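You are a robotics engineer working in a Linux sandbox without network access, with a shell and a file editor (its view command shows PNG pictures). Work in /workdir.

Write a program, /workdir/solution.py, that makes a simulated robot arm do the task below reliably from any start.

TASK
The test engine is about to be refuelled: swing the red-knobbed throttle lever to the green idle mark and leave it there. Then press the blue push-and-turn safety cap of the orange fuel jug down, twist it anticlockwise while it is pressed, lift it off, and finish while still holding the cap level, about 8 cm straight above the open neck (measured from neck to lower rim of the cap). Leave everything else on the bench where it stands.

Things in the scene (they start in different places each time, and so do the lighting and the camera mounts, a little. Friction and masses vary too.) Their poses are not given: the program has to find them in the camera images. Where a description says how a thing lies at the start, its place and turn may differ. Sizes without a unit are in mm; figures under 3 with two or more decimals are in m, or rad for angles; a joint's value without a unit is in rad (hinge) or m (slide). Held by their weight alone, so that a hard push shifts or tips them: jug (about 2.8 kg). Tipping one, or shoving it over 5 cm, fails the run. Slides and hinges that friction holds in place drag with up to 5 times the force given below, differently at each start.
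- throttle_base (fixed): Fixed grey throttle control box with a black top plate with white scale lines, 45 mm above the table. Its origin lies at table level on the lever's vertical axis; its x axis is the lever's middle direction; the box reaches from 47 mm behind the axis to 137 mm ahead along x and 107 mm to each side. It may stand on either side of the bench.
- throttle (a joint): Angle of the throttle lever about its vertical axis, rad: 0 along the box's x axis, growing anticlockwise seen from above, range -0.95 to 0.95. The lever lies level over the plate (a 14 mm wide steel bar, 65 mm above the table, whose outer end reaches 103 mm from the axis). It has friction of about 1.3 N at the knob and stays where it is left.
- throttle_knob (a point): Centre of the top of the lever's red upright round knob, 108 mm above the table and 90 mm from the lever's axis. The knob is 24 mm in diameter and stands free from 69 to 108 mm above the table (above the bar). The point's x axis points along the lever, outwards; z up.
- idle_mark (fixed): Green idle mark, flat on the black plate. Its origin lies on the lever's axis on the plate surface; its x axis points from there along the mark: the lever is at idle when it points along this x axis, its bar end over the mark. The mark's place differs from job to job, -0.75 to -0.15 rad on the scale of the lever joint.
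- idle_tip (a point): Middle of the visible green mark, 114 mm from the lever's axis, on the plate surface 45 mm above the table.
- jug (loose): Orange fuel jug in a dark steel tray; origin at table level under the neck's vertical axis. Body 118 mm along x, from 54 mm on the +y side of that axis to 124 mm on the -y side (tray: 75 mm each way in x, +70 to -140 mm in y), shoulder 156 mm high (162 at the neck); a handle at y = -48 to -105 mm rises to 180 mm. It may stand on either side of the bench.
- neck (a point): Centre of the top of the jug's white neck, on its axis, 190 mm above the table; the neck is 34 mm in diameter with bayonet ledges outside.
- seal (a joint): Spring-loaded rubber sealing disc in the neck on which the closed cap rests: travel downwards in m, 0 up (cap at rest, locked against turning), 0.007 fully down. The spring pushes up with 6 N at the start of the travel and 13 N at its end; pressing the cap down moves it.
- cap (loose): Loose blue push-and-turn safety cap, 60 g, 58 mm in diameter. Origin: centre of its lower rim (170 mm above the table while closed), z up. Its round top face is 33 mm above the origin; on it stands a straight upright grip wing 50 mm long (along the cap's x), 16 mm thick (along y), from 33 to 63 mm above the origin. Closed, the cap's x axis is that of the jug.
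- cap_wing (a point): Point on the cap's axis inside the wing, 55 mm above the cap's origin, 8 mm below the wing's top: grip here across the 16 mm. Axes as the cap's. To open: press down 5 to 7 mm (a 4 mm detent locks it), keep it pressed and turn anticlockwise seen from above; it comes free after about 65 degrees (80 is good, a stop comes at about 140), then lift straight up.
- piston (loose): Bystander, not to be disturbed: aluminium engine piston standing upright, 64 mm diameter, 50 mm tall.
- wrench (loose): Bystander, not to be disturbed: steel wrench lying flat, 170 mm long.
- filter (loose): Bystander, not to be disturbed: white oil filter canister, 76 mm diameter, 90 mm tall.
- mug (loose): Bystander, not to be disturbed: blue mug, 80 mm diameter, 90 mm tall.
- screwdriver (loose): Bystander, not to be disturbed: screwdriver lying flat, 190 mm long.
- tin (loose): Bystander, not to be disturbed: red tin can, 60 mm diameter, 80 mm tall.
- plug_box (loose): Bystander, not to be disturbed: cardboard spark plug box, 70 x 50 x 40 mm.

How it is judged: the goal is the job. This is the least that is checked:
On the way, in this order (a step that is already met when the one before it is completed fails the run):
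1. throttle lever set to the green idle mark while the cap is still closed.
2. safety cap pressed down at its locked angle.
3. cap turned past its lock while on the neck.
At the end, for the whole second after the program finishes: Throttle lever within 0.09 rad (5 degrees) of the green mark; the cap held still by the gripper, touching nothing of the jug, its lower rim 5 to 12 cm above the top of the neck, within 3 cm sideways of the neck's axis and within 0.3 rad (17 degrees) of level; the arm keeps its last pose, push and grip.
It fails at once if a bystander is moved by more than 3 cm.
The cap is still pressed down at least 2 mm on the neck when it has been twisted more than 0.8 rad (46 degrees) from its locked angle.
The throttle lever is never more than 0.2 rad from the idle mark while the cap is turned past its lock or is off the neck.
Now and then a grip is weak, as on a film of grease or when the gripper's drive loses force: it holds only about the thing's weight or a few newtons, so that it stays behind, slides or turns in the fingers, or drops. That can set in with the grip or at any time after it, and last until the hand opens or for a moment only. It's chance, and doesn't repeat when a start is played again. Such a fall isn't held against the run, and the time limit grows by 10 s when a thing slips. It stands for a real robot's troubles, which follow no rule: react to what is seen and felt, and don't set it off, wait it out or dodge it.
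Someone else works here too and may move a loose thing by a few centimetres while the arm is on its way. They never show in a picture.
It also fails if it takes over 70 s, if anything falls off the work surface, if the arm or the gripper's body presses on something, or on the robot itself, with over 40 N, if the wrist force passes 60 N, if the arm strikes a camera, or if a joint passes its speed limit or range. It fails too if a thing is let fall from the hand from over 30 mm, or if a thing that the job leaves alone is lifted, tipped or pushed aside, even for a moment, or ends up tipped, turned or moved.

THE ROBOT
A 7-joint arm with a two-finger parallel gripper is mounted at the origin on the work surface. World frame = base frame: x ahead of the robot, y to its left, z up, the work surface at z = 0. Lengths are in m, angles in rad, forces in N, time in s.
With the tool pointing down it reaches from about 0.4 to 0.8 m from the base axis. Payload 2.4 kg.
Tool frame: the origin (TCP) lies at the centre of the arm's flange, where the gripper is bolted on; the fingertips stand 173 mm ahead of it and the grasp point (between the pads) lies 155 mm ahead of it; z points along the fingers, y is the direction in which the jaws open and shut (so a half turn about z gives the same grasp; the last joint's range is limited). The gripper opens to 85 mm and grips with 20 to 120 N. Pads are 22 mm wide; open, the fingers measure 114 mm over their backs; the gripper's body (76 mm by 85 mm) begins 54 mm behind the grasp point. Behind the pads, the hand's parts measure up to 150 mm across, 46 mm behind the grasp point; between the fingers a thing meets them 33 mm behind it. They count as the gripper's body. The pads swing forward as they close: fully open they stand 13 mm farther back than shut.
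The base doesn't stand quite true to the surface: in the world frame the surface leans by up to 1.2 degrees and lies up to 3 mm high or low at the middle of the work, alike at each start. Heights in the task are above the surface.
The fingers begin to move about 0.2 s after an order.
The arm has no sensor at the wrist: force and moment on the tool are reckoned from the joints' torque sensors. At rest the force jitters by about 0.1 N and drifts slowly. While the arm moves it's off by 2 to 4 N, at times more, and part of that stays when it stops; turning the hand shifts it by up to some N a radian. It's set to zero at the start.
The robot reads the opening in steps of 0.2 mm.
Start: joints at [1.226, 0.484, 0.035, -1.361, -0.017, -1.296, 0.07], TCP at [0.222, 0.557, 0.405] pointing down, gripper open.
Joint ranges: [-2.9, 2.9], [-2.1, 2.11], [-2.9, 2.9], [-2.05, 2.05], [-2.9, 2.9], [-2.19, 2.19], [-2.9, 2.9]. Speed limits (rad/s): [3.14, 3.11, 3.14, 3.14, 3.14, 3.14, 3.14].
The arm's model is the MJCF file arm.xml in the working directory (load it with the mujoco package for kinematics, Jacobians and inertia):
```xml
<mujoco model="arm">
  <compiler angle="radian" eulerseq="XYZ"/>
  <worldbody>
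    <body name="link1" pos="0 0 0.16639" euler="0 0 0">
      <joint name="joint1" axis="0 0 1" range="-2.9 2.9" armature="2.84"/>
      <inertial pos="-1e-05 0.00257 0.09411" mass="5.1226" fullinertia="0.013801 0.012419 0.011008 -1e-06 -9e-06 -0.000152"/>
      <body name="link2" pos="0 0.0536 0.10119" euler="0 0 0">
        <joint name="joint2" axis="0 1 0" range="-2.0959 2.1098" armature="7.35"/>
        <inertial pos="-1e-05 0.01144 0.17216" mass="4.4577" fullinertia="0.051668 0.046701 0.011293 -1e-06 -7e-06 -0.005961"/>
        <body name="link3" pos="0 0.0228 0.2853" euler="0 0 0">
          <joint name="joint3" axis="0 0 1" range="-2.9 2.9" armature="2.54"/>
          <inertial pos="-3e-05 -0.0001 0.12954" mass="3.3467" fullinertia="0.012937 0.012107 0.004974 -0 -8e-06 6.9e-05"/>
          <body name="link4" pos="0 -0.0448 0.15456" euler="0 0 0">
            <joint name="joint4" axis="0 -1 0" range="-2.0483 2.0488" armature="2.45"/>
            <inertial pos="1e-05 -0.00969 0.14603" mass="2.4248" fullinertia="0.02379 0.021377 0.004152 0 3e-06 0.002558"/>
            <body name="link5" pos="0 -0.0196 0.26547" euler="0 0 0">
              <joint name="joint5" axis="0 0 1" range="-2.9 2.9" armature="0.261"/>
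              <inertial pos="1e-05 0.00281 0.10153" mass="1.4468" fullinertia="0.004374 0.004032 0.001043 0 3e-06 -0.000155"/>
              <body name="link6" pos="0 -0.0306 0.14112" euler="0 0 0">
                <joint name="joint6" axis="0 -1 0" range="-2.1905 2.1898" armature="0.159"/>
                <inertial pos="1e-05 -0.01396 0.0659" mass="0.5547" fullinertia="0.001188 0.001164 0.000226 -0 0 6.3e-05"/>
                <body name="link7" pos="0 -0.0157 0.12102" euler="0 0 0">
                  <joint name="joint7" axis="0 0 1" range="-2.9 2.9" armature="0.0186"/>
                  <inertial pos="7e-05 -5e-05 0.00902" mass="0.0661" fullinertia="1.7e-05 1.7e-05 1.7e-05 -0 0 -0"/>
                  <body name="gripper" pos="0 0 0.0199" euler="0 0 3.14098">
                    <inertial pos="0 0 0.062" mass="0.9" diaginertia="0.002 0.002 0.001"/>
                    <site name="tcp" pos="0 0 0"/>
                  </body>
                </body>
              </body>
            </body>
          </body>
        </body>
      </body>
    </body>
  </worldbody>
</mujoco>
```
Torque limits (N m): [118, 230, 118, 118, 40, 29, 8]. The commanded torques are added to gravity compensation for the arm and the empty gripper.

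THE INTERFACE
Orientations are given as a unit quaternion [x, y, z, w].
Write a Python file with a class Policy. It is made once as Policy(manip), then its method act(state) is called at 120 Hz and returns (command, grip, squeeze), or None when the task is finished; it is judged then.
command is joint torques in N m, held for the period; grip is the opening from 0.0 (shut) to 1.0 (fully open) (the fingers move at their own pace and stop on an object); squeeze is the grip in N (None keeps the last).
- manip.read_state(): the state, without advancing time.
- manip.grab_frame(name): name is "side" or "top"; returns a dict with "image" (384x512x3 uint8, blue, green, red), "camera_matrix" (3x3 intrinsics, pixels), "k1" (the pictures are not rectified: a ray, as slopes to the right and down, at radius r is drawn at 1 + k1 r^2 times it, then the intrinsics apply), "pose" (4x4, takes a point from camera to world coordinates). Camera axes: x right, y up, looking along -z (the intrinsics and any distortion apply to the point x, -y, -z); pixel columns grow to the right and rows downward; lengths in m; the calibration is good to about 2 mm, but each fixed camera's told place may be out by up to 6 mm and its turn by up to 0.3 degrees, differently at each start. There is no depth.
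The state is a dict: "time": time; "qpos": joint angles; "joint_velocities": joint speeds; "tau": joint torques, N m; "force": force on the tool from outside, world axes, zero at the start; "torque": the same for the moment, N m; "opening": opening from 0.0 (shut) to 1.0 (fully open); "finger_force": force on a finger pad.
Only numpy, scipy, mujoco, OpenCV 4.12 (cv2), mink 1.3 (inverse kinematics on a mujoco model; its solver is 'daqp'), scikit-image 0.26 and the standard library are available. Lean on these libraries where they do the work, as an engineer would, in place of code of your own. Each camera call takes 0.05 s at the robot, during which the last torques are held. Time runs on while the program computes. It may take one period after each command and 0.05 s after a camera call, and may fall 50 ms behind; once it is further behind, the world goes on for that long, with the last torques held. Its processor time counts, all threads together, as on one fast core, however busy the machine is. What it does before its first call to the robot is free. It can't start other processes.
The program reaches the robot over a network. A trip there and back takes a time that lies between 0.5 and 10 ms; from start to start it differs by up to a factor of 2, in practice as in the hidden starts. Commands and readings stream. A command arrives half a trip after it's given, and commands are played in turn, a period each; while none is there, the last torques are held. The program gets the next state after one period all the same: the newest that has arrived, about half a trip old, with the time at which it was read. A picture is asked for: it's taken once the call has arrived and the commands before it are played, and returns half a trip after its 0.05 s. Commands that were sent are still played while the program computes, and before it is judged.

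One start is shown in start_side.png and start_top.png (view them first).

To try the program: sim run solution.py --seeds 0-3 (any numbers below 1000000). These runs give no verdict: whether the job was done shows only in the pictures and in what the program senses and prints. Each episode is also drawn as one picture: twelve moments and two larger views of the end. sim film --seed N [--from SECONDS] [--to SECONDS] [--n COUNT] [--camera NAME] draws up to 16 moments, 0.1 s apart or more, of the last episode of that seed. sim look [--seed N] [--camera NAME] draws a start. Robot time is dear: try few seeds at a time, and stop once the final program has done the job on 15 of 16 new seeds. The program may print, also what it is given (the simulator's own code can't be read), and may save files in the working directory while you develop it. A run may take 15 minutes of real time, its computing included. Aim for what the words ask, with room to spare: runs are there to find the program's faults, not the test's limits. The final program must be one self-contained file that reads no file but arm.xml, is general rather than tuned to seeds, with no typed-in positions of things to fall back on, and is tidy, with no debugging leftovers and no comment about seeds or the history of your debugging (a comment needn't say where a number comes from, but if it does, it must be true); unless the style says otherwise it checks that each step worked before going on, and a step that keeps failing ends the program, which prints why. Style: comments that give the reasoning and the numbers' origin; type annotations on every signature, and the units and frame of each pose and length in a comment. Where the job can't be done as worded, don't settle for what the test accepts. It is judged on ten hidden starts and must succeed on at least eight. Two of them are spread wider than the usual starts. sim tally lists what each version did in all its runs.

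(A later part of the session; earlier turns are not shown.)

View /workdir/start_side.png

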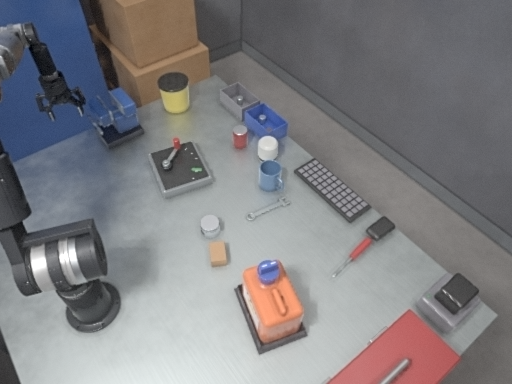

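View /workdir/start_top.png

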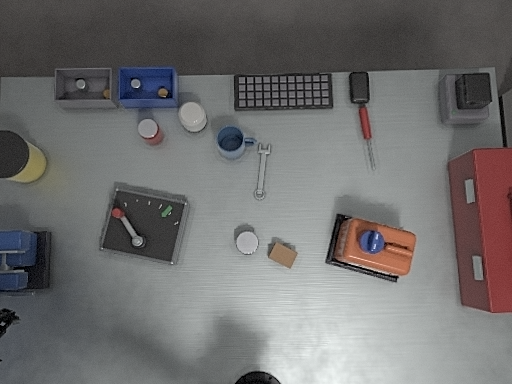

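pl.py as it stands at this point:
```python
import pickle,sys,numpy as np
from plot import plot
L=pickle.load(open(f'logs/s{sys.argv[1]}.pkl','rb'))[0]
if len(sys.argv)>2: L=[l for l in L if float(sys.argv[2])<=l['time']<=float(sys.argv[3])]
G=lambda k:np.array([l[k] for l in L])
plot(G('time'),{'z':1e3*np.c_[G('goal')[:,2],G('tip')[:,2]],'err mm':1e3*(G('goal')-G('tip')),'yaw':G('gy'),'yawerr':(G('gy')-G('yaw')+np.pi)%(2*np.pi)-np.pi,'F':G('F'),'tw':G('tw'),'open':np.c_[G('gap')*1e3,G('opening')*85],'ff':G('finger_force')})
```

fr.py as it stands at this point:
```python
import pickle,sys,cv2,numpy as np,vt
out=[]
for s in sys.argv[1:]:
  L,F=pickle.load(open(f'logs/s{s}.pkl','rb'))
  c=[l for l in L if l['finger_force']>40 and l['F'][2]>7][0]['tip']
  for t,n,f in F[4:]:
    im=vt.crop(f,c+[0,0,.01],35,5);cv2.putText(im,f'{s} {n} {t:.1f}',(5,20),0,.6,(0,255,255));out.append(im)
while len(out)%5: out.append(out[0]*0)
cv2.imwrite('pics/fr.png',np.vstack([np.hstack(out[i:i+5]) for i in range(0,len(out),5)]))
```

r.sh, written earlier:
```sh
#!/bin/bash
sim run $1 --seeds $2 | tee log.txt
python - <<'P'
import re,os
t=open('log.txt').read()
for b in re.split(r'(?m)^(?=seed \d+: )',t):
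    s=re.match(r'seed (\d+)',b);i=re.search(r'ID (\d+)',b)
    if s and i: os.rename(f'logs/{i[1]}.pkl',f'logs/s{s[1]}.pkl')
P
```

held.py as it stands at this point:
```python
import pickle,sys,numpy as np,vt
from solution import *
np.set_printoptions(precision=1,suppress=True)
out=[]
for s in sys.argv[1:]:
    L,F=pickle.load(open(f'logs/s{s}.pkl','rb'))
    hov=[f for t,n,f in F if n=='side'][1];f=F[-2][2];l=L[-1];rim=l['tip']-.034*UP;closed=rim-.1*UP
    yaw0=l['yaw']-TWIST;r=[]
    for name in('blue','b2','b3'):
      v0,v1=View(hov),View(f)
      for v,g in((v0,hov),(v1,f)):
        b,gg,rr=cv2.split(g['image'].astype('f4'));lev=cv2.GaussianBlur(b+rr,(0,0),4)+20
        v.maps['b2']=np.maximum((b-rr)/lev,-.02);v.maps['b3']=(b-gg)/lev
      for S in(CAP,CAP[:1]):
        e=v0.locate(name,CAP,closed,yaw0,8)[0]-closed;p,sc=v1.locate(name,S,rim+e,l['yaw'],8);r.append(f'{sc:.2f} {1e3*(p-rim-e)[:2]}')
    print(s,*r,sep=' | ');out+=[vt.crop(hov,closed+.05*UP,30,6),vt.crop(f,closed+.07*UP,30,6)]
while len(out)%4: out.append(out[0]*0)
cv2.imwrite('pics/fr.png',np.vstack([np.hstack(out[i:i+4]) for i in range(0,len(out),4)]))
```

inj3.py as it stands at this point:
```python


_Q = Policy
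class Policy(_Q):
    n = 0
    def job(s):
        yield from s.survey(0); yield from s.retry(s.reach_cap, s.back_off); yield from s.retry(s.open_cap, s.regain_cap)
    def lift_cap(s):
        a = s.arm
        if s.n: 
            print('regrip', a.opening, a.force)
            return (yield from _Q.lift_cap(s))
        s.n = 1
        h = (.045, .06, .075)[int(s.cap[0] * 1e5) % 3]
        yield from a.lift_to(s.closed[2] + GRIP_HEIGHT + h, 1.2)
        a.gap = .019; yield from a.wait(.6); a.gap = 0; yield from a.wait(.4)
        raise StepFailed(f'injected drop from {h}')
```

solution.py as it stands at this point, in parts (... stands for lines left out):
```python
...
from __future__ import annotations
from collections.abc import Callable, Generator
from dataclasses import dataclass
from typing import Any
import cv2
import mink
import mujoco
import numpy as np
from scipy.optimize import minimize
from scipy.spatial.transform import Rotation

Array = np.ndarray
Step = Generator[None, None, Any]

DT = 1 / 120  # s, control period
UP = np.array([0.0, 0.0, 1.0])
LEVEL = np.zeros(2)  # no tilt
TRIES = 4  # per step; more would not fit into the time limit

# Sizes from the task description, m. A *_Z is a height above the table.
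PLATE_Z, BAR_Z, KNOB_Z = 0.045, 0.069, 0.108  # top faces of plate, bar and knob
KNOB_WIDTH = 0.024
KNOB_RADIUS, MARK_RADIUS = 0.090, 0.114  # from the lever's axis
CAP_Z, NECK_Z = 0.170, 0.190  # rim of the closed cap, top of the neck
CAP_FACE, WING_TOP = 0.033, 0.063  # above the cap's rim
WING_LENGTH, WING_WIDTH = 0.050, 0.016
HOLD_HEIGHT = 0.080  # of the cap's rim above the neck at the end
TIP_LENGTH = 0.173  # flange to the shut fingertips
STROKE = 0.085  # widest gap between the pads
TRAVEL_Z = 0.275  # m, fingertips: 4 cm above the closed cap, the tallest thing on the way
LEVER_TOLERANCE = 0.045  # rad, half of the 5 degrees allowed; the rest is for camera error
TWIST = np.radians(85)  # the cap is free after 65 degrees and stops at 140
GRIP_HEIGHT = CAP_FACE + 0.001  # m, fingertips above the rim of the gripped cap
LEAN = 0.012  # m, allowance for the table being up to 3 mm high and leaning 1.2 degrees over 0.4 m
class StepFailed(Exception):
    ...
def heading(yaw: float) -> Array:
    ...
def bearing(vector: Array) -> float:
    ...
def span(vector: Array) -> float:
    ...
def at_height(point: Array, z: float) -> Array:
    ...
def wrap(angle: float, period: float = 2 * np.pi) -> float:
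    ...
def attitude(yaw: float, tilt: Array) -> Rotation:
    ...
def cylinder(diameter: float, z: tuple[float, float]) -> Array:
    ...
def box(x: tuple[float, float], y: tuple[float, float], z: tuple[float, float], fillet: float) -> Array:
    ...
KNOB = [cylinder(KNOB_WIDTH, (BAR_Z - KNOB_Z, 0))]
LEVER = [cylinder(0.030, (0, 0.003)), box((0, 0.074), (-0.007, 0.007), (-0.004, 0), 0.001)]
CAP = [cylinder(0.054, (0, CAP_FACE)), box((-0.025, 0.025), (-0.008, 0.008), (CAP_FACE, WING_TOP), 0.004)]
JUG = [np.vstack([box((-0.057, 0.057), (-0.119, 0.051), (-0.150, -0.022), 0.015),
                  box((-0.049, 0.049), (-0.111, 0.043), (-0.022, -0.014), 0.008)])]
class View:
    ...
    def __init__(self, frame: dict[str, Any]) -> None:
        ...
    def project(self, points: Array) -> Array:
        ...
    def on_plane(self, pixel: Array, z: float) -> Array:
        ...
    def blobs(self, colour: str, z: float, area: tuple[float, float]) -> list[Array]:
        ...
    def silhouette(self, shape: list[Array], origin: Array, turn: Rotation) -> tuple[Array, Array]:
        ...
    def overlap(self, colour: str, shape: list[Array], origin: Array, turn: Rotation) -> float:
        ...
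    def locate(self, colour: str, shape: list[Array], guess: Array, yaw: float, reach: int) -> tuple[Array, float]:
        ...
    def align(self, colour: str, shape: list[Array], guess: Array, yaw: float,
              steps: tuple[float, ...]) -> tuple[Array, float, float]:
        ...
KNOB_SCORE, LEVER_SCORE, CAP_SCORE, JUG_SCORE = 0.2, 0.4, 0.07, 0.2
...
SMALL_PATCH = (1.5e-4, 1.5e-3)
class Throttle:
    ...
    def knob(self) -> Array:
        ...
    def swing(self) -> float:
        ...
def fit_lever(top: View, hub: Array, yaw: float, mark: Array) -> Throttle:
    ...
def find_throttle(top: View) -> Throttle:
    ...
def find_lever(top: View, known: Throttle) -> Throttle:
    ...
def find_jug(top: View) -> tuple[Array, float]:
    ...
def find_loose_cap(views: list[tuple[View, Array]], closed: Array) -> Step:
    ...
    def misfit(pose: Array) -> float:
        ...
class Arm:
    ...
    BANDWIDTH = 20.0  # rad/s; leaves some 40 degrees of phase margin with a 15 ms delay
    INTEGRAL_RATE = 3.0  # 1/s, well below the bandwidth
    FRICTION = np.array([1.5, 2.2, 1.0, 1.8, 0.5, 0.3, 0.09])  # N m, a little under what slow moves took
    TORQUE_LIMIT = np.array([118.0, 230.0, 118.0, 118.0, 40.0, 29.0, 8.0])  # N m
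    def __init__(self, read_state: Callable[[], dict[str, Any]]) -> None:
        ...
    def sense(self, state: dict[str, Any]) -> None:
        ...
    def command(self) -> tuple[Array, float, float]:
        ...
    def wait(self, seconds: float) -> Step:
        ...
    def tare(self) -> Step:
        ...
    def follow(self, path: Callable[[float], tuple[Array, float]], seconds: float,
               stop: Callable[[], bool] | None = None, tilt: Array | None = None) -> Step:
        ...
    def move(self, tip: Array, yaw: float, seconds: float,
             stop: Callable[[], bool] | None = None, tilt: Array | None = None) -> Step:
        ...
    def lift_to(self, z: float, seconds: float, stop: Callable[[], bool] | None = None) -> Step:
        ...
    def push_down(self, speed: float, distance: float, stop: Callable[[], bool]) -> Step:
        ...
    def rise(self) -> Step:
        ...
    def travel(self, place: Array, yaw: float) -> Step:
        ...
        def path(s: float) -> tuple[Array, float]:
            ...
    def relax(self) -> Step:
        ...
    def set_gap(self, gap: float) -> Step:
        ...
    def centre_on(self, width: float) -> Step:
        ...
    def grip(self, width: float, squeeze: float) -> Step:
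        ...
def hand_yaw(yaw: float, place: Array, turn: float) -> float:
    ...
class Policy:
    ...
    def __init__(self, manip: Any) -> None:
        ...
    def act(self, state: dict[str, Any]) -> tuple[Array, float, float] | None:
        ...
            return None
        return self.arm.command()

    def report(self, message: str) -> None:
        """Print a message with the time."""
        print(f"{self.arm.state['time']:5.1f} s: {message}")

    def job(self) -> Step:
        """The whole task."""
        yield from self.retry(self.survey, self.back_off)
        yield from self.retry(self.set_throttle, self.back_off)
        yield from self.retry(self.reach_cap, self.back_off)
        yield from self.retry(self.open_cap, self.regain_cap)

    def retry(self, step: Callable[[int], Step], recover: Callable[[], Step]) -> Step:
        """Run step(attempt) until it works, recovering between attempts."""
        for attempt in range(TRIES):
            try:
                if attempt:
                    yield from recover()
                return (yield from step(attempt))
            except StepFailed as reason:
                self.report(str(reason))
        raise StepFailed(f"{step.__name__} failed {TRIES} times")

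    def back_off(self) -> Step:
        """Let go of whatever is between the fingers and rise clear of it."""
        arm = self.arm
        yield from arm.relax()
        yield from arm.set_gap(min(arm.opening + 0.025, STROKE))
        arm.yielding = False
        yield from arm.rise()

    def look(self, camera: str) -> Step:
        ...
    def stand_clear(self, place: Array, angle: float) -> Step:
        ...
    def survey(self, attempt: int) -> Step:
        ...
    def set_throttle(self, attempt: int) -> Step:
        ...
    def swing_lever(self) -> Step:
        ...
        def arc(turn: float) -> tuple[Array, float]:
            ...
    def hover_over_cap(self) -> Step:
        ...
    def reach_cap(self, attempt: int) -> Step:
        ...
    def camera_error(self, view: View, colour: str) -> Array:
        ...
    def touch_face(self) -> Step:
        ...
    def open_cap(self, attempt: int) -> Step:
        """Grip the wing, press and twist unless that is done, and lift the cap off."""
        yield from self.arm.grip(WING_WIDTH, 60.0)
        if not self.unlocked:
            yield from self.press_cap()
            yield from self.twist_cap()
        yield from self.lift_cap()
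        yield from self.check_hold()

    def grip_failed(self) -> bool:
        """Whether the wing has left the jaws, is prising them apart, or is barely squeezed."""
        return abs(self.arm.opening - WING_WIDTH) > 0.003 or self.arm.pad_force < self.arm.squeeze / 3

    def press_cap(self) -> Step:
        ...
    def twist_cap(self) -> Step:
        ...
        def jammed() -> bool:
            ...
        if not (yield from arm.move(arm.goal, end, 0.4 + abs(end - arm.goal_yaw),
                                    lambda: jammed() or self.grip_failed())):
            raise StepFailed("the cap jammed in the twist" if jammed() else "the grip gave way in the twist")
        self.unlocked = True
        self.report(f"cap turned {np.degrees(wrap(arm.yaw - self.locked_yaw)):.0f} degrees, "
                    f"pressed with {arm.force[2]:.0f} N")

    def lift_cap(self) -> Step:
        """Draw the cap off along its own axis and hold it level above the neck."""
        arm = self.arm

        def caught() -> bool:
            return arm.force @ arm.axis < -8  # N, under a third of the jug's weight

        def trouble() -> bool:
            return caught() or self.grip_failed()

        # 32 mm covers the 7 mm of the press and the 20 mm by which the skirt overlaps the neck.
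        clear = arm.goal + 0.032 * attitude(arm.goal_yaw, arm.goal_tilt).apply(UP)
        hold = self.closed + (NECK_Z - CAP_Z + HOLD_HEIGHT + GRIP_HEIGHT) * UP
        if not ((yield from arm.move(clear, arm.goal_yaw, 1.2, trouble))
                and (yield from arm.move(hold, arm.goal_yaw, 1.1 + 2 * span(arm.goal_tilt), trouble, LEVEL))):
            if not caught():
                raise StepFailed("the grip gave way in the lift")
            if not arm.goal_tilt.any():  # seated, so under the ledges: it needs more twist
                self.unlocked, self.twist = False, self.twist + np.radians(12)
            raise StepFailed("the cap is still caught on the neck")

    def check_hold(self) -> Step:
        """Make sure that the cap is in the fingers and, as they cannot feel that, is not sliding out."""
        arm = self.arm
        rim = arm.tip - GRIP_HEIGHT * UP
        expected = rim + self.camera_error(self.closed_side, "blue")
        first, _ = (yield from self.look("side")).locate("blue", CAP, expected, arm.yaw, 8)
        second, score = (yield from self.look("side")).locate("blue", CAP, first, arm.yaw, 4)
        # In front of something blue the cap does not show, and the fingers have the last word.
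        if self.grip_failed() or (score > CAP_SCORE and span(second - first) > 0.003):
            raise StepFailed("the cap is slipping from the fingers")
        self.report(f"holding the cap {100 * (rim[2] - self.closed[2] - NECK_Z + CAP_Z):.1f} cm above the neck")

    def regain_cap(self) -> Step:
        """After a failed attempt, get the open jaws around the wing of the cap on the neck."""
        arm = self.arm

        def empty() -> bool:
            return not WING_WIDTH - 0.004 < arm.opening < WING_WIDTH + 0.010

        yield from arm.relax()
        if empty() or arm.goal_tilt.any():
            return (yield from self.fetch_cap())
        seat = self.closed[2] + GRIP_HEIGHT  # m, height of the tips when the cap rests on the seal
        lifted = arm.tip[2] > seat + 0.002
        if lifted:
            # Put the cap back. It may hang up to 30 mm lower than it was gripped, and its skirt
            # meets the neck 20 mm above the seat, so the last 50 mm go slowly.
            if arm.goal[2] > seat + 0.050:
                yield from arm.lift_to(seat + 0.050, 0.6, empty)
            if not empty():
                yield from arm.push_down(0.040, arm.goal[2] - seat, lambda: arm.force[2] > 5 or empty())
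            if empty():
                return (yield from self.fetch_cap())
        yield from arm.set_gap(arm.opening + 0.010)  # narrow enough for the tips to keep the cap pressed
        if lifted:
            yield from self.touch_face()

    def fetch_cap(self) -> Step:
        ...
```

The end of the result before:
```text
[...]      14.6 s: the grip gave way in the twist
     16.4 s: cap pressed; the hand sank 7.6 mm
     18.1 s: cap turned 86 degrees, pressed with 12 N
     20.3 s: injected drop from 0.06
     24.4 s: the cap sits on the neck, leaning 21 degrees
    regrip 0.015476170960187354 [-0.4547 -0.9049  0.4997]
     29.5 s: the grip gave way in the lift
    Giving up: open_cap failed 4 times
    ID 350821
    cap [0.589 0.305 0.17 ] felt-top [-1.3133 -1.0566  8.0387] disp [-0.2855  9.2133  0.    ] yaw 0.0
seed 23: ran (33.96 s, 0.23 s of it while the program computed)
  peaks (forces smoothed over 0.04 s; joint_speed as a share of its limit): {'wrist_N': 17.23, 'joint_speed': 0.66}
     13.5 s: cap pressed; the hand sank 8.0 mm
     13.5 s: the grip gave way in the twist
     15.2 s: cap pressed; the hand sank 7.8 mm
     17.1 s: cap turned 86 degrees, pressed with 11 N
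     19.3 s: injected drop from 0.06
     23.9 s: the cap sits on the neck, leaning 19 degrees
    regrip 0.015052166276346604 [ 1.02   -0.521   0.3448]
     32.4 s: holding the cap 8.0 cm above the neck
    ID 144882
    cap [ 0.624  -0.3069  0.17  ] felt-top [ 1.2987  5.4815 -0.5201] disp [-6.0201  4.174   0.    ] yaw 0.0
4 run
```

```bash
cd /workdir; python pl.py 22 10 30; cp pics/plot.png pics/plot2.png; python pl.py 21 25 42; python fr.py 20 21 22 23
```

View /workdir/pics/plot2.png

View /workdir/pics/plot.png

View /workdir/pics/fr.png

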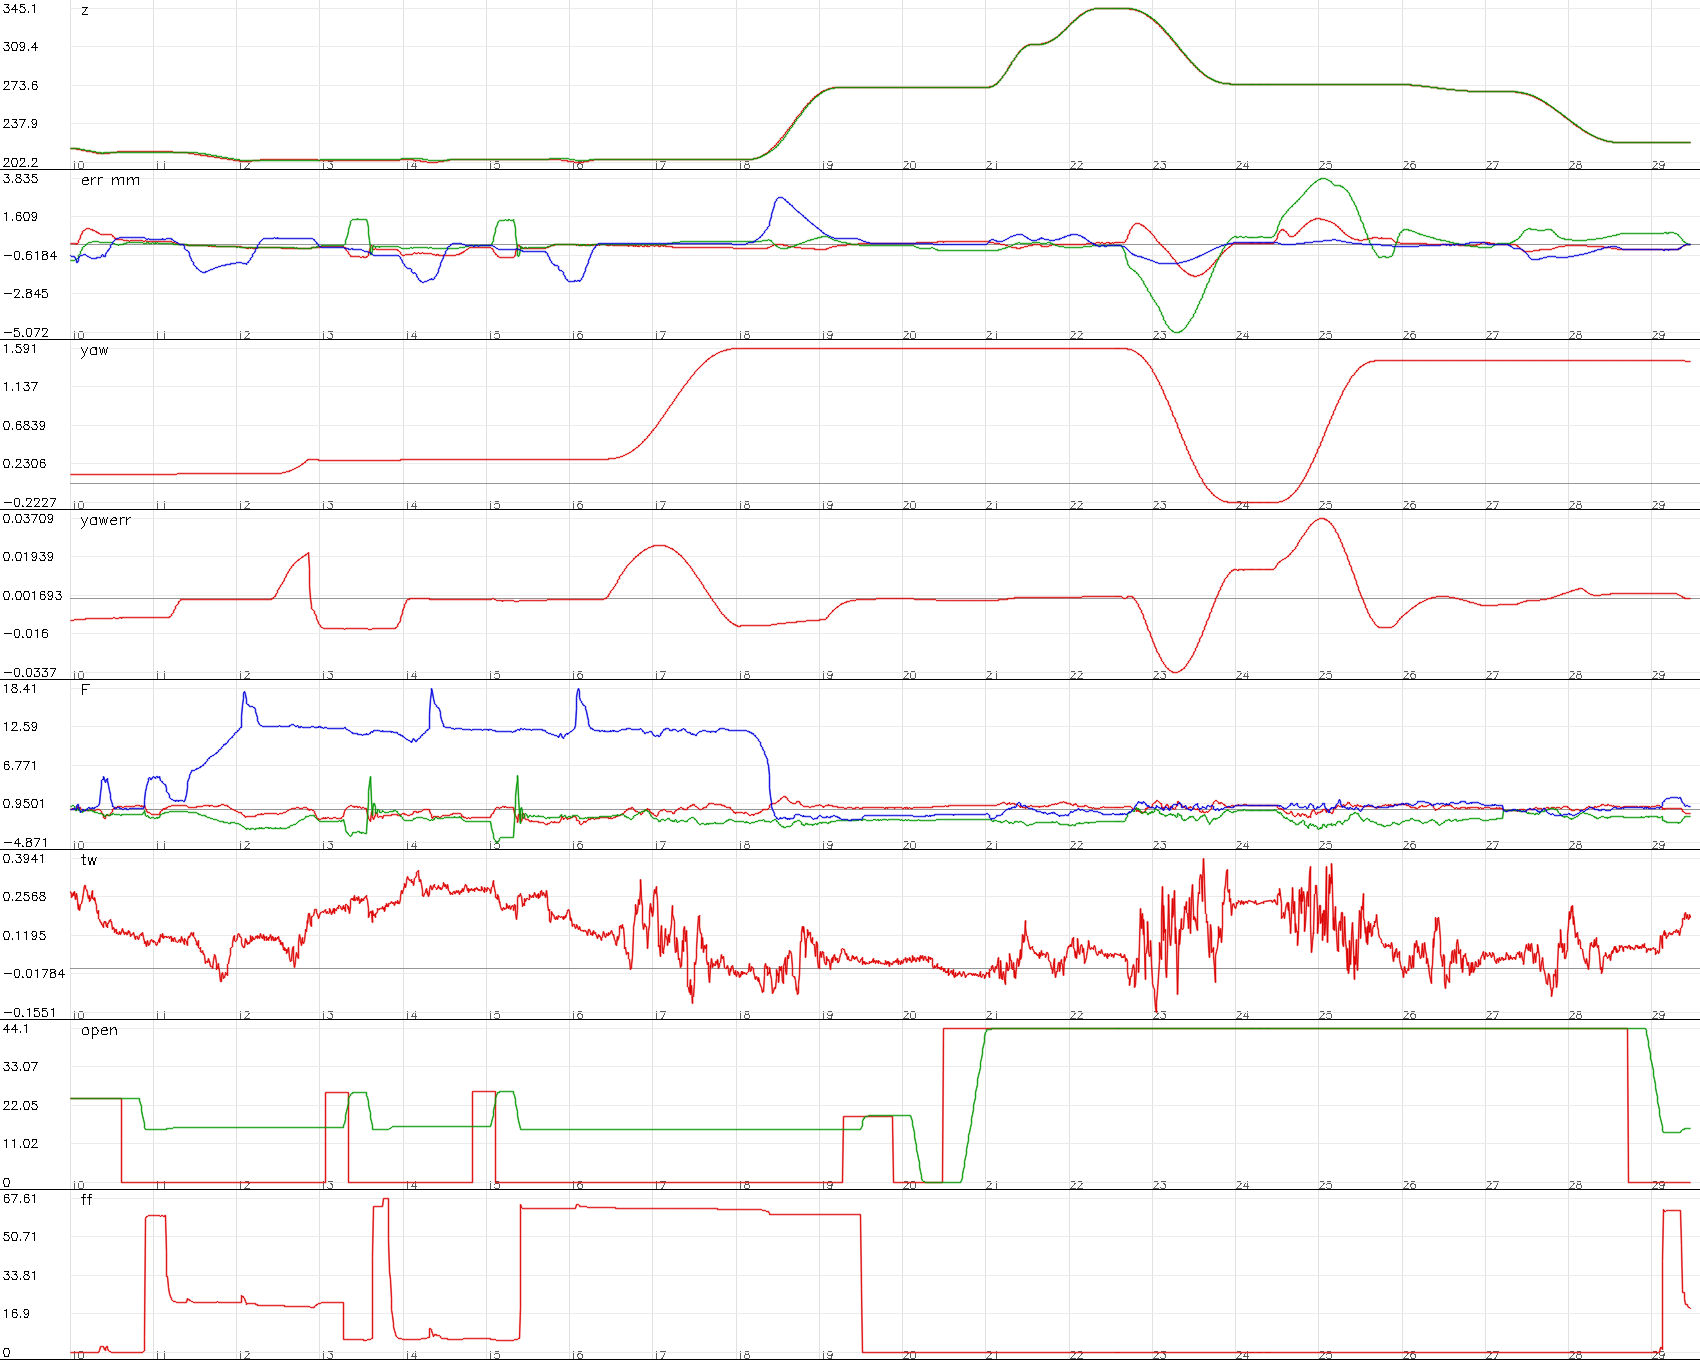

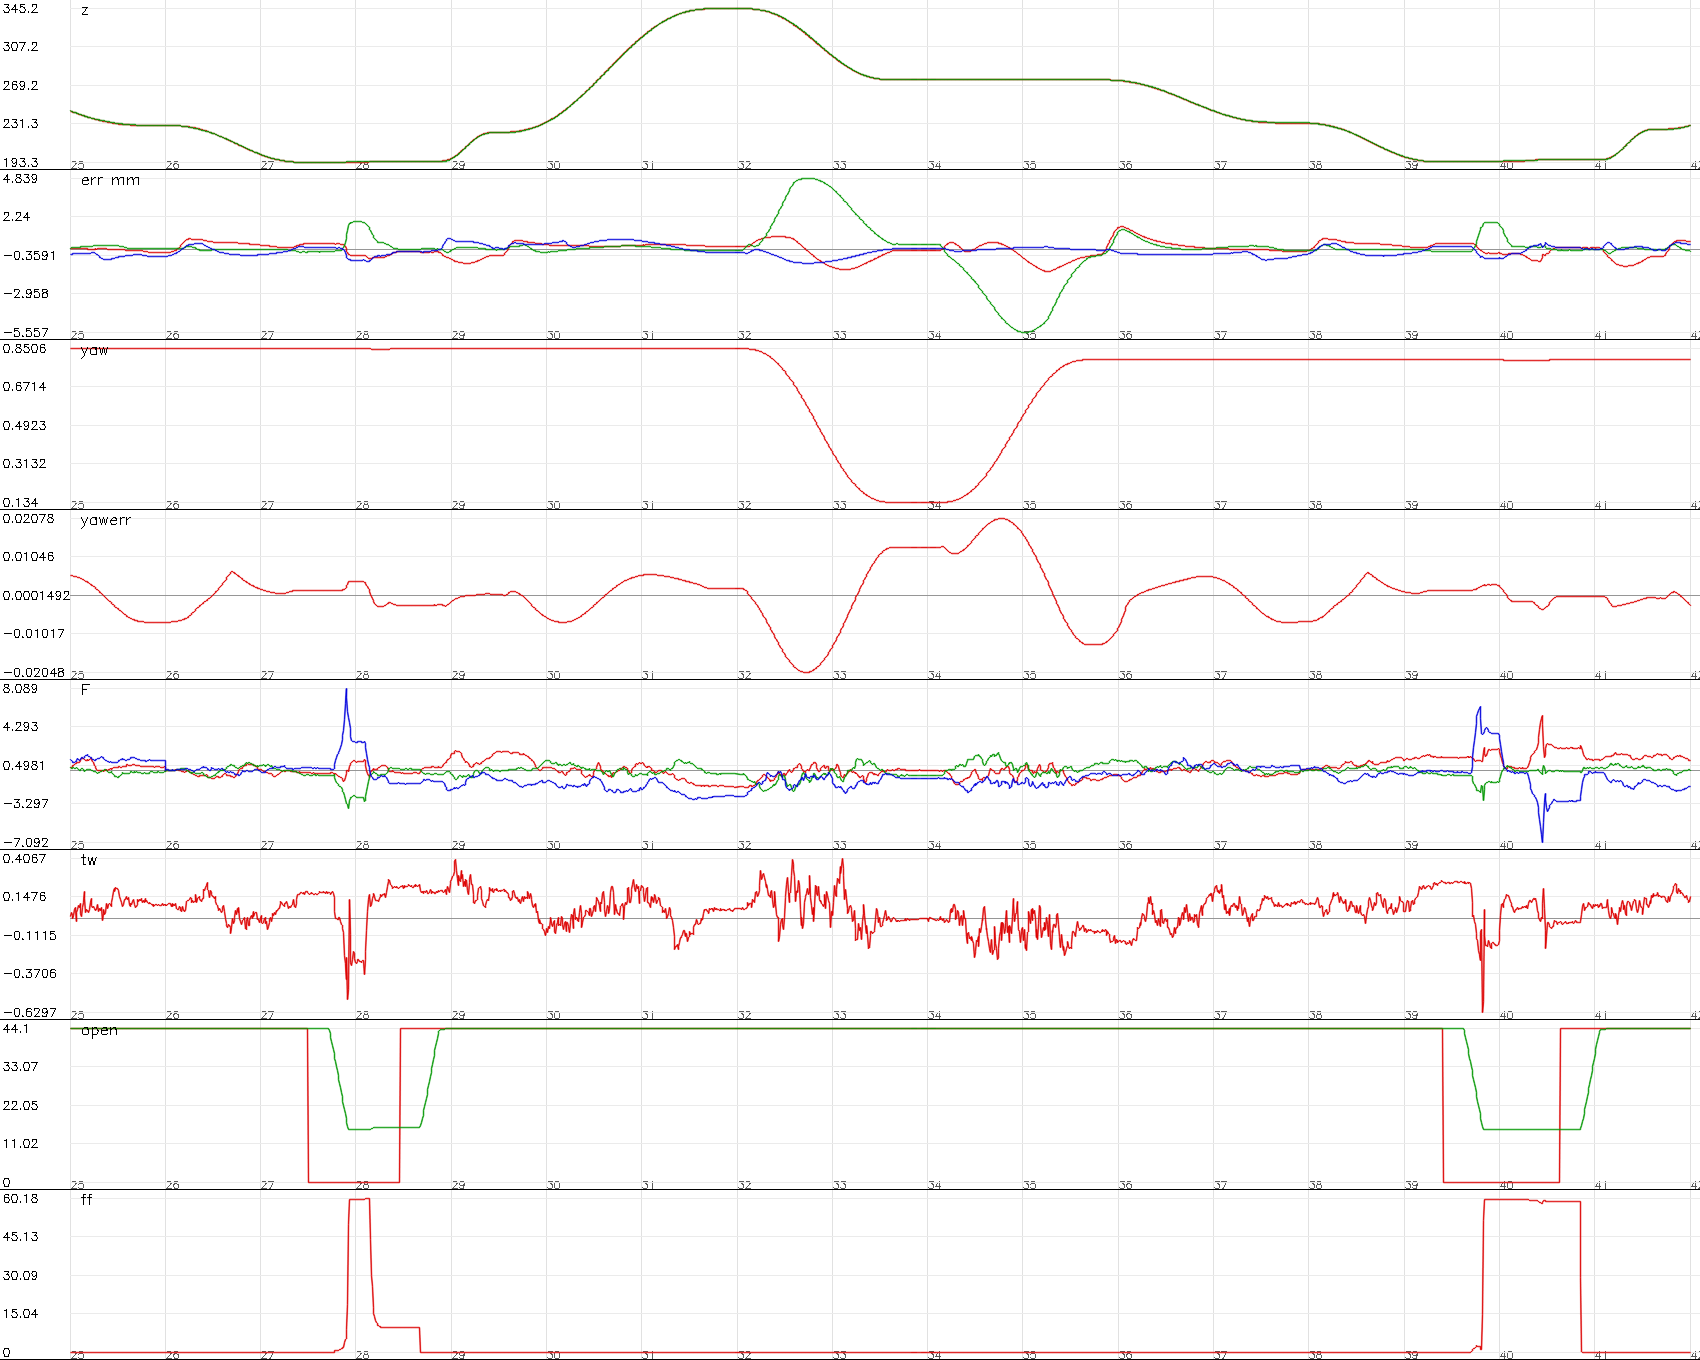

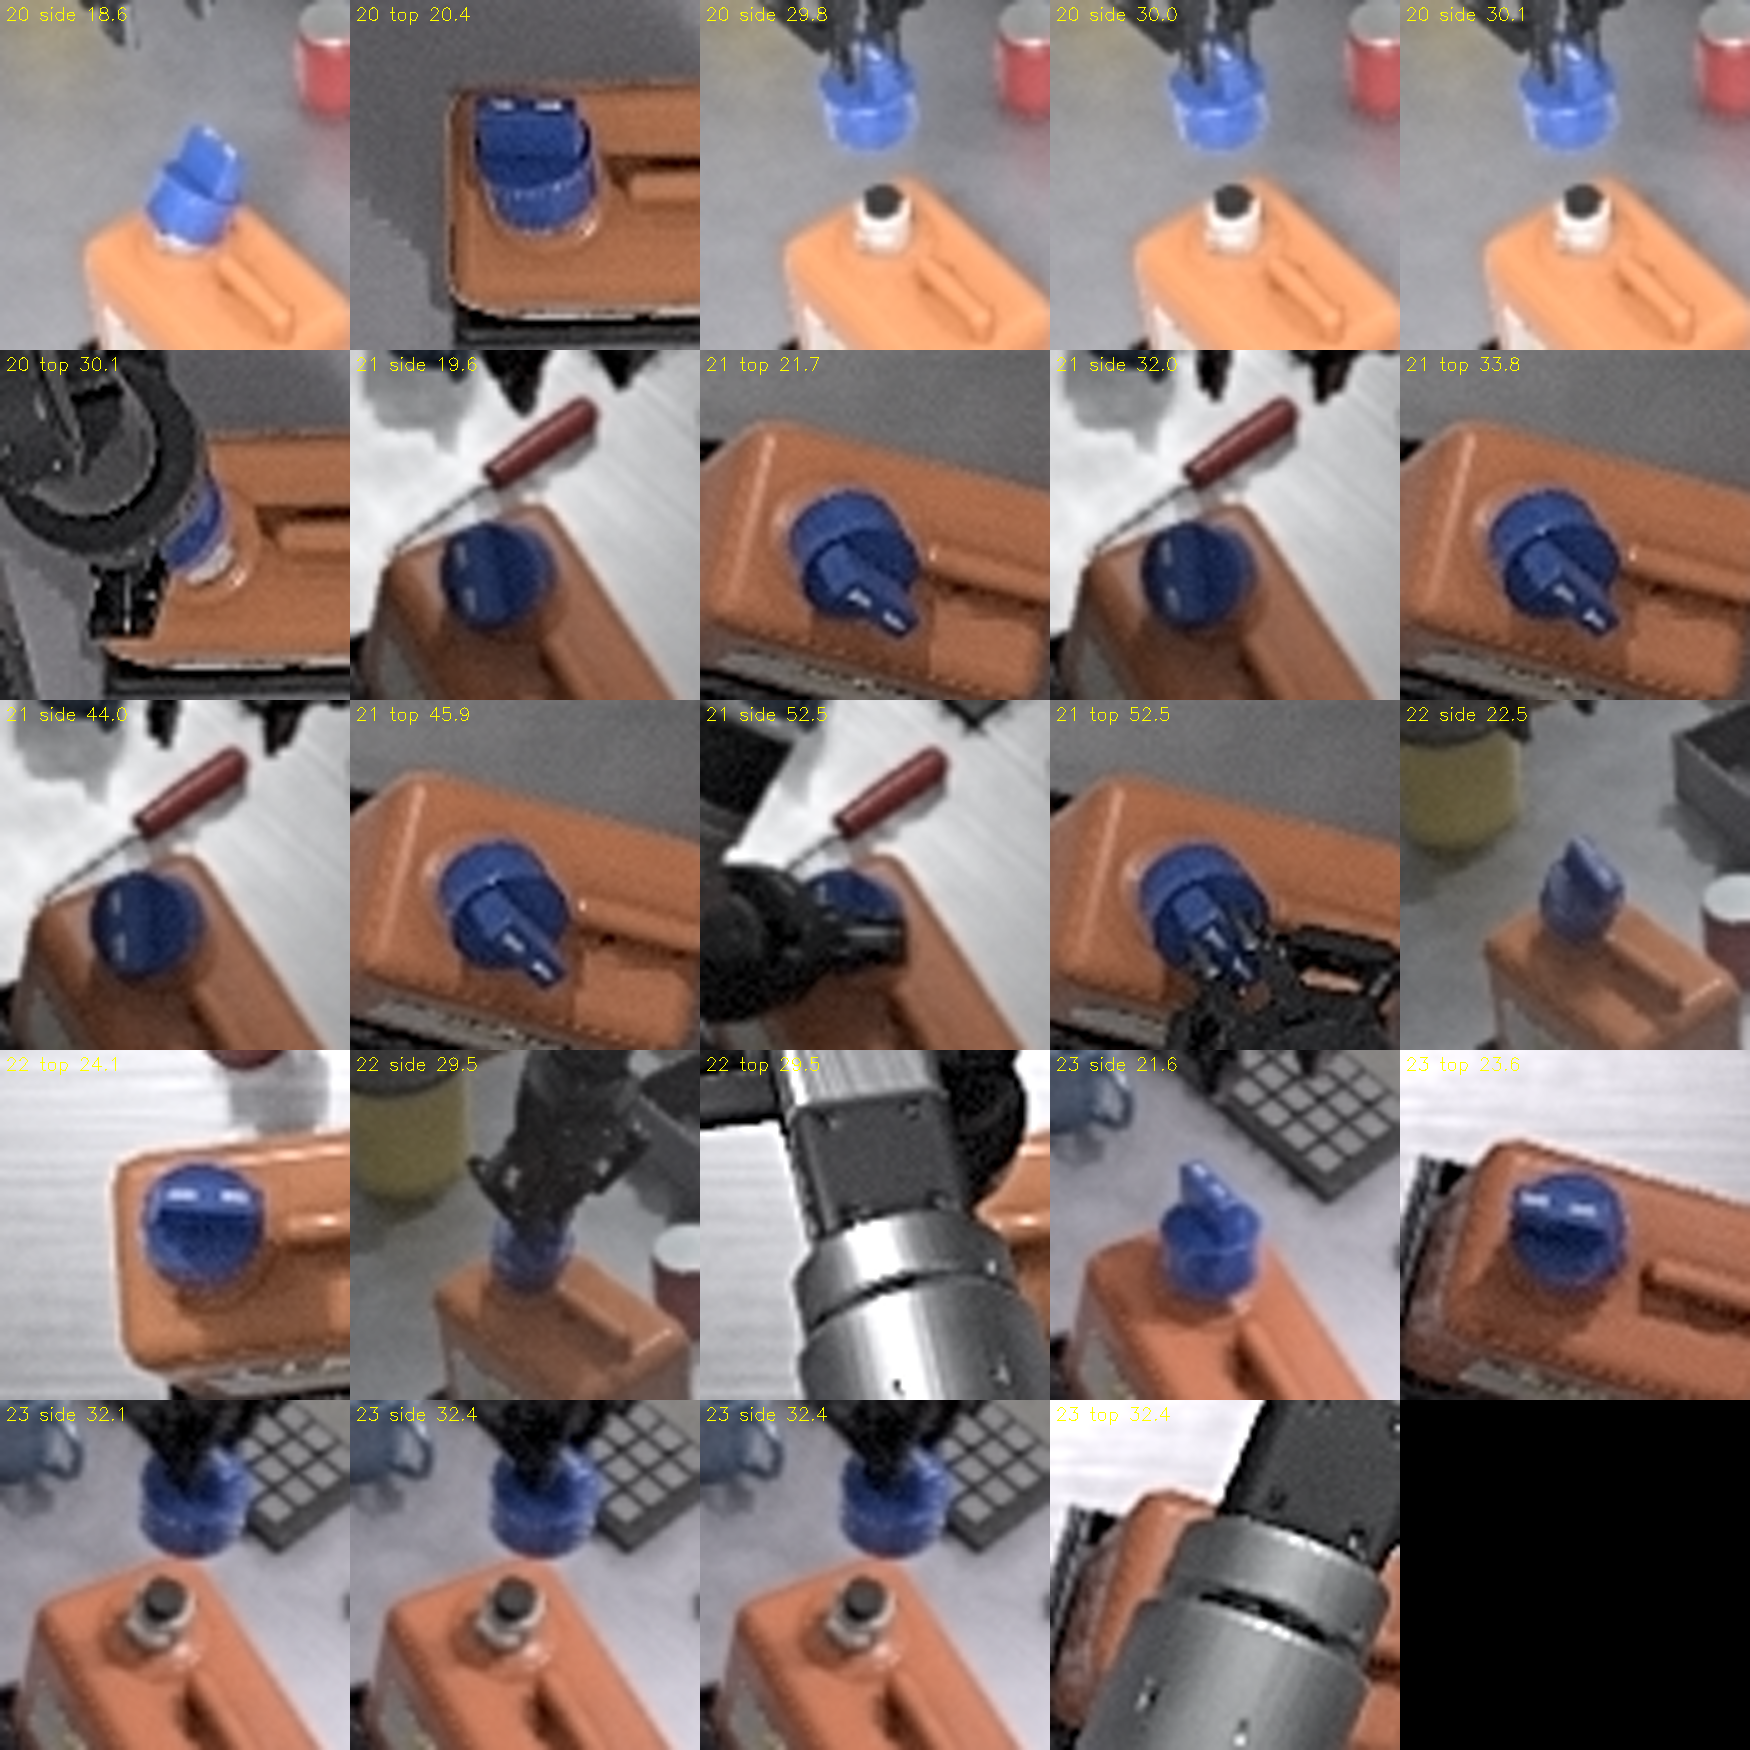

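```bash
cd /workdir; python - <<'E'
s=open('solution.py').read()
def rep(a,b,n=1):
    global s
    assert s.count(a)==n,(s.count(a),a)
    s=s.replace(a,b)
def between(a,b,new):
    global s
    i=s.index(a);j=s.index(b,i) if b else len(s)
    s=s[:i]+new+s[j:]
rep('TRIES = 4  # per step; more would not fit into the time limit\n','')
between('    def job(','    def back_off','''    def job(self) -> Step:
        """The whole task. A new try at reaching something takes some 15 s, a new grip about 2 s."""
        yield from self.retry(self.survey, self.back_off, 3)
        yield from self.retry(self.set_throttle, self.back_off, 4)
        yield from self.retry(self.reach_cap, self.back_off, 4)
        yield from self.retry(self.open_cap, self.regain_cap, 8)

    def retry(self, step: Callable[[int], Step], recover: Callable[[], Step], tries: int) -> Step:
        """Run step(attempt) until it works, recovering between attempts."""
        for attempt in range(tries):
            try:
                if attempt:
                    yield from recover()
                return (yield from step(attempt))
            except StepFailed as reason:
                self.report(str(reason))
        raise StepFailed(f"{step.__name__} failed {tries} times")

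''')
rep('''        yield from self.arm.grip(WING_WIDTH, 60.0)
''','''        self.gripped_at = self.arm.tip  # m, world
        yield from self.arm.grip(WING_WIDTH, 60.0)
        if self.grip_failed():
            raise StepFailed("the grip on the wing is weak")
''')
rep('''or is barely squeezed."""
        return abs(self.arm.opening - WING_WIDTH) > 0.003 or self.arm.pad_force < self.arm.squeeze / 3''','''or is not squeezed as ordered."""
        return abs(self.arm.opening - WING_WIDTH) > 0.003 or self.arm.pad_force < 0.6 * self.arm.squeeze''')
between('    def lift_cap','    def check_hold','''    def lift_cap(self) -> Step:
        """Lift the cap off and hold it level above the neck."""
        arm = self.arm
        askew = bool(arm.goal_tilt.any())

        def caught() -> bool:
            return arm.force[2] < -8  # N, under a third of the jug's weight

        def trouble() -> bool:
            return caught() or self.grip_failed()

        # Slowly until the rim is 1 cm clear. A cap that is askew pinches the neck between its
        # lips, so it is levelled on the way, with the arm yielding to whatever it rubs on.
        on_neck = self.closed + (NECK_Z - CAP_Z + GRIP_HEIGHT) * UP  # tips, with the rim at the neck's top
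        arm.yielding = askew
        clear = yield from arm.move(on_neck + 0.010 * UP, arm.goal_yaw, 1.3 + 2 * span(arm.goal_tilt), trouble, LEVEL)
        arm.yielding = False
        if clear and (yield from arm.move(on_neck + HOLD_HEIGHT * UP, arm.goal_yaw, 1.1, trouble)):
            return
        if not caught():
            raise StepFailed("the grip gave way in the lift")
        if not askew:  # it is under the ledges, and needs more twist
            self.unlocked, self.twist = False, min(self.twist + np.radians(12), np.radians(125))
        raise StepFailed("the cap is still caught on the neck")

''')
rep('''        if empty() or arm.goal_tilt.any():
            return (yield from self.fetch_cap())
        seat = self.closed[2] + GRIP_HEIGHT  # m, height of the tips when the cap rests on the seal
        lifted = arm.tip[2] > seat + 0.002
''','''        seat = self.closed[2] + GRIP_HEIGHT  # m, height of the tips when the cap rests on the seal
        lifted = arm.tip[2] > max(seat, self.gripped_at[2]) + 0.003
        if empty() or (lifted and arm.goal_tilt.any()):
            return (yield from self.fetch_cap())
''')
open('solution.py','w').write(s)
E
cat > held.py <<'E'
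import pickle,sys,numpy as np
from solution import *
np.set_printoptions(precision=1,suppress=True)
for s in list(range(1,17))+[20,23]:
    L,F=pickle.load(open(f'logs/s{s}.pkl','rb'))
    tg=[l for l in L if l['finger_force']>40 and l['tip'][2]>.15][0];closed=tg['tip']-.0335*UP
    hov=View([f for t,n,f in F if n=='side' and t<tg['time']][-1]);v=View(F[-2][2]);l=L[-1];rim=l['tip']-.034*UP;r=[]
    u=at_height(v.origin-rim,0);u/=span(u)
    for name in('blue','cap'):
        e=hov.locate(name,CAP,closed,tg['yaw'],8)[0]-closed
        for S in(CAP,CAP[:1]):
            p,sc=v.locate(name,S,rim+e,l['yaw'],8);q=View(F[-3][2]).locate(name,S,p,l['yaw'],4)[0];r.append(f'{sc:.2f} {1e3*(p-rim-e)@u:5.1f} {1e3*span(p-q):.1f}')
    print(f'{s:2d}',*r,sep=' | ')
E
python held.py
sed -i 's/s.retry(s.reach_cap, s.back_off)/s.retry(s.reach_cap, s.back_off, 4)/; s/s.retry(s.open_cap, s.regain_cap)/s.retry(s.open_cap, s.regain_cap, 6)/' inj3.py
cat solution.py tail.py inj3.py > dev.py; ./r.sh dev.py 21-22 | grep -v -e printed -e drawn;  ./r.sh dev.py 25-26 | grep -v -e printed -e drawn
```

```text
 1 | 0.11   1.3 0.2 | 0.14  -0.7 1.0 | 0.83  14.0 1.2 | 0.70   3.5 2.4
 2 | 0.12  -1.3 0.7 | 0.13  -2.2 0.7 | 1.24   0.4 0.5 | 1.44   0.0 0.4
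 3 | 0.07  -4.5 1.5 | 0.07  -6.5 1.0 | 0.76   0.2 1.6 | 0.79  -0.1 0.2
 4 | 0.09   3.5 0.2 | 0.11   4.0 0.3 | 0.76   5.2 0.4 | 0.89   4.8 0.2
 5 | 0.14  -6.3 0.2 | 0.13  -6.2 0.4 | 1.13   2.9 0.5 | 1.06   4.1 0.1
 6 | 0.10  -0.2 0.6 | 0.12   0.8 0.2 | 0.77   4.1 0.1 | 0.95   4.5 0.6
 7 | 0.15  -1.6 0.1 | 0.14  -3.8 0.5 | 1.46   3.6 0.3 | 1.41   2.9 0.3
 8 | 0.10   0.5 0.0 | 0.12   0.8 0.1 | 0.99   3.6 0.2 | 1.15   3.8 0.1
 9 | 0.12  -4.4 0.4 | 0.11  -3.2 0.3 | 1.47   6.5 0.5 | 1.41   5.9 0.7
10 | 0.08   2.3 0.4 | 0.09   2.5 0.6 | 0.77   7.0 0.7 | 0.90   5.9 0.4
11 | 0.11   5.7 0.2 | 0.13   5.7 0.3 | 1.15   7.0 0.5 | 1.30   6.5 0.4
12 | 0.12   1.5 0.2 | 0.11   1.1 0.4 | 0.97   5.2 0.1 | 0.88   6.3 0.4
13 | 0.10  -4.9 0.7 | 0.09 -11.8 0.3 | 1.41  -3.0 0.3 | 1.45  -3.9 0.2
14 | 0.11  -0.9 0.5 | 0.12  -2.2 0.3 | 1.25   0.5 0.2 | 1.34   0.3 0.1
15 | 0.13   2.6 0.2 | 0.14   0.8 0.1 | 1.29   3.3 0.1 | 1.32   2.5 0.2
16 | 0.13   1.0 0.1 | 0.15   0.4 0.1 | 1.18   2.9 0.3 | 1.30   2.5 0.3
20 | 0.14   3.5 0.0 | 0.16   3.5 0.6 | 0.99  11.4 0.8 | 1.02  13.2 0.5
23 | 0.12  -0.7 0.1 | 0.14  -0.8 0.4 | 0.88   0.1 0.3 | 1.04   0.5 0.3
seed 21: ran (37.65 s, 0.13 s of it while the program computed)
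  peaks (forces smoothed over 0.04 s; joint_speed as a share of its limit): {'wrist_N': 15.35, 'joint_speed': 0.66}
     13.9 s: cap pressed; the hand sank 7.7 mm
     15.8 s: cap turned 86 degrees, pressed with 12 N
     18.0 s: injected drop from 0.075
     22.0 s: the cap sits on the neck, leaning 45 degrees
    regrip 0.015052166276346604 [-0.9988 -0.1807 -0.4337]
     29.0 s: the cap is still caught on the neck
    regrip 0.01484016393442623 [ 1.1841 -1.7109 -1.225 ]
     31.0 s: the cap is still caught on the neck
    regrip 0.01484016393442623 [ 0.4169 -1.4718  0.4034]
     36.2 s: holding the cap 8.0 cm above the neck
    ID 73630
    cap [ 0.5707 -0.3563  0.17  ] felt-top [-4.0235 -3.7555 -2.0042] disp [-7.7431 -3.0169  0.    ] yaw -2.220446049250313e-16
seed 22: ran (31.65 s, 0.21 s of it while the program computed)
  peaks (forces smoothed over 0.04 s; joint_speed as a share of its limit): {'wrist_N': 15.14, 'joint_speed': 1.07}
     12.3 s: cap pressed; the hand sank 7.5 mm
     14.2 s: cap turned 86 degrees, pressed with 12 N
     16.4 s: injected drop from 0.06
     20.6 s: the cap sits on the neck, leaning 36 degrees
    regrip 0.01484016393442623 [0.7395 5.9453 3.8161]
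     30.2 s: holding the cap 8.0 cm above the neck
    ID 350821
    cap [0.589 0.305 0.17 ] felt-top [-1.3133 -1.0566  8.0387] disp [-0.2855  9.2133  0.    ] yaw 0.0
2 run
seed 25: stopped at 57.84 s: joint 6 passed its speed limit (57.84 s, 0.56 s of it while the program computed)
  peaks (forces smoothed over 0.04 s; joint_speed as a share of its limit): {'wrist_N': 32.57, 'joint_speed': 1.19}
     12.8 s: the grip on the wing is weak
     15.0 s: cap pressed; the hand sank 7.6 mm
     16.8 s: cap turned 86 degrees, pressed with 12 N
     19.0 s: injected drop from 0.075
     23.2 s: the cap sits on the neck, leaning 52 degrees
     27.7 s: the hand cannot lean as far as the cap does
     33.4 s: the cap sits on the neck, leaning 51 degrees
     37.9 s: the hand cannot lean as far as the cap does
     43.6 s: the cap sits on the neck, leaning 53 degrees
     47.8 s: the hand cannot lean as far as the cap does
     53.4 s: the cap sits on the neck, leaning 50 degrees
     57.8 s: the hand cannot lean as far as the cap does
    Giving up: open_cap failed 6 times
seed 26: ran (33.51 s, 0.18 s of it while the program computed)
  peaks (forces smoothed over 0.04 s; joint_speed as a share of its limit): {'wrist_N': 16.65, 'joint_speed': 0.66}
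     13.6 s: cap pressed; the hand sank 7.6 mm
     15.5 s: cap turned 86 degrees, pressed with 11 N
     17.7 s: injected drop from 0.075
     21.9 s: the cap sits on the neck, leaning 38 degrees
    regrip 0.015052166276346604 [2.1948 0.4743 0.5038]
     32.0 s: holding the cap 8.0 cm above the neck
    ID 526372
    cap [ 0.4956 -0.1891  0.17  ] felt-top [ 5.6268 -0.2006 -0.0971] disp [7.8922 1.8195 0.    ] yaw 4.440892098500626e-16
2 run
```

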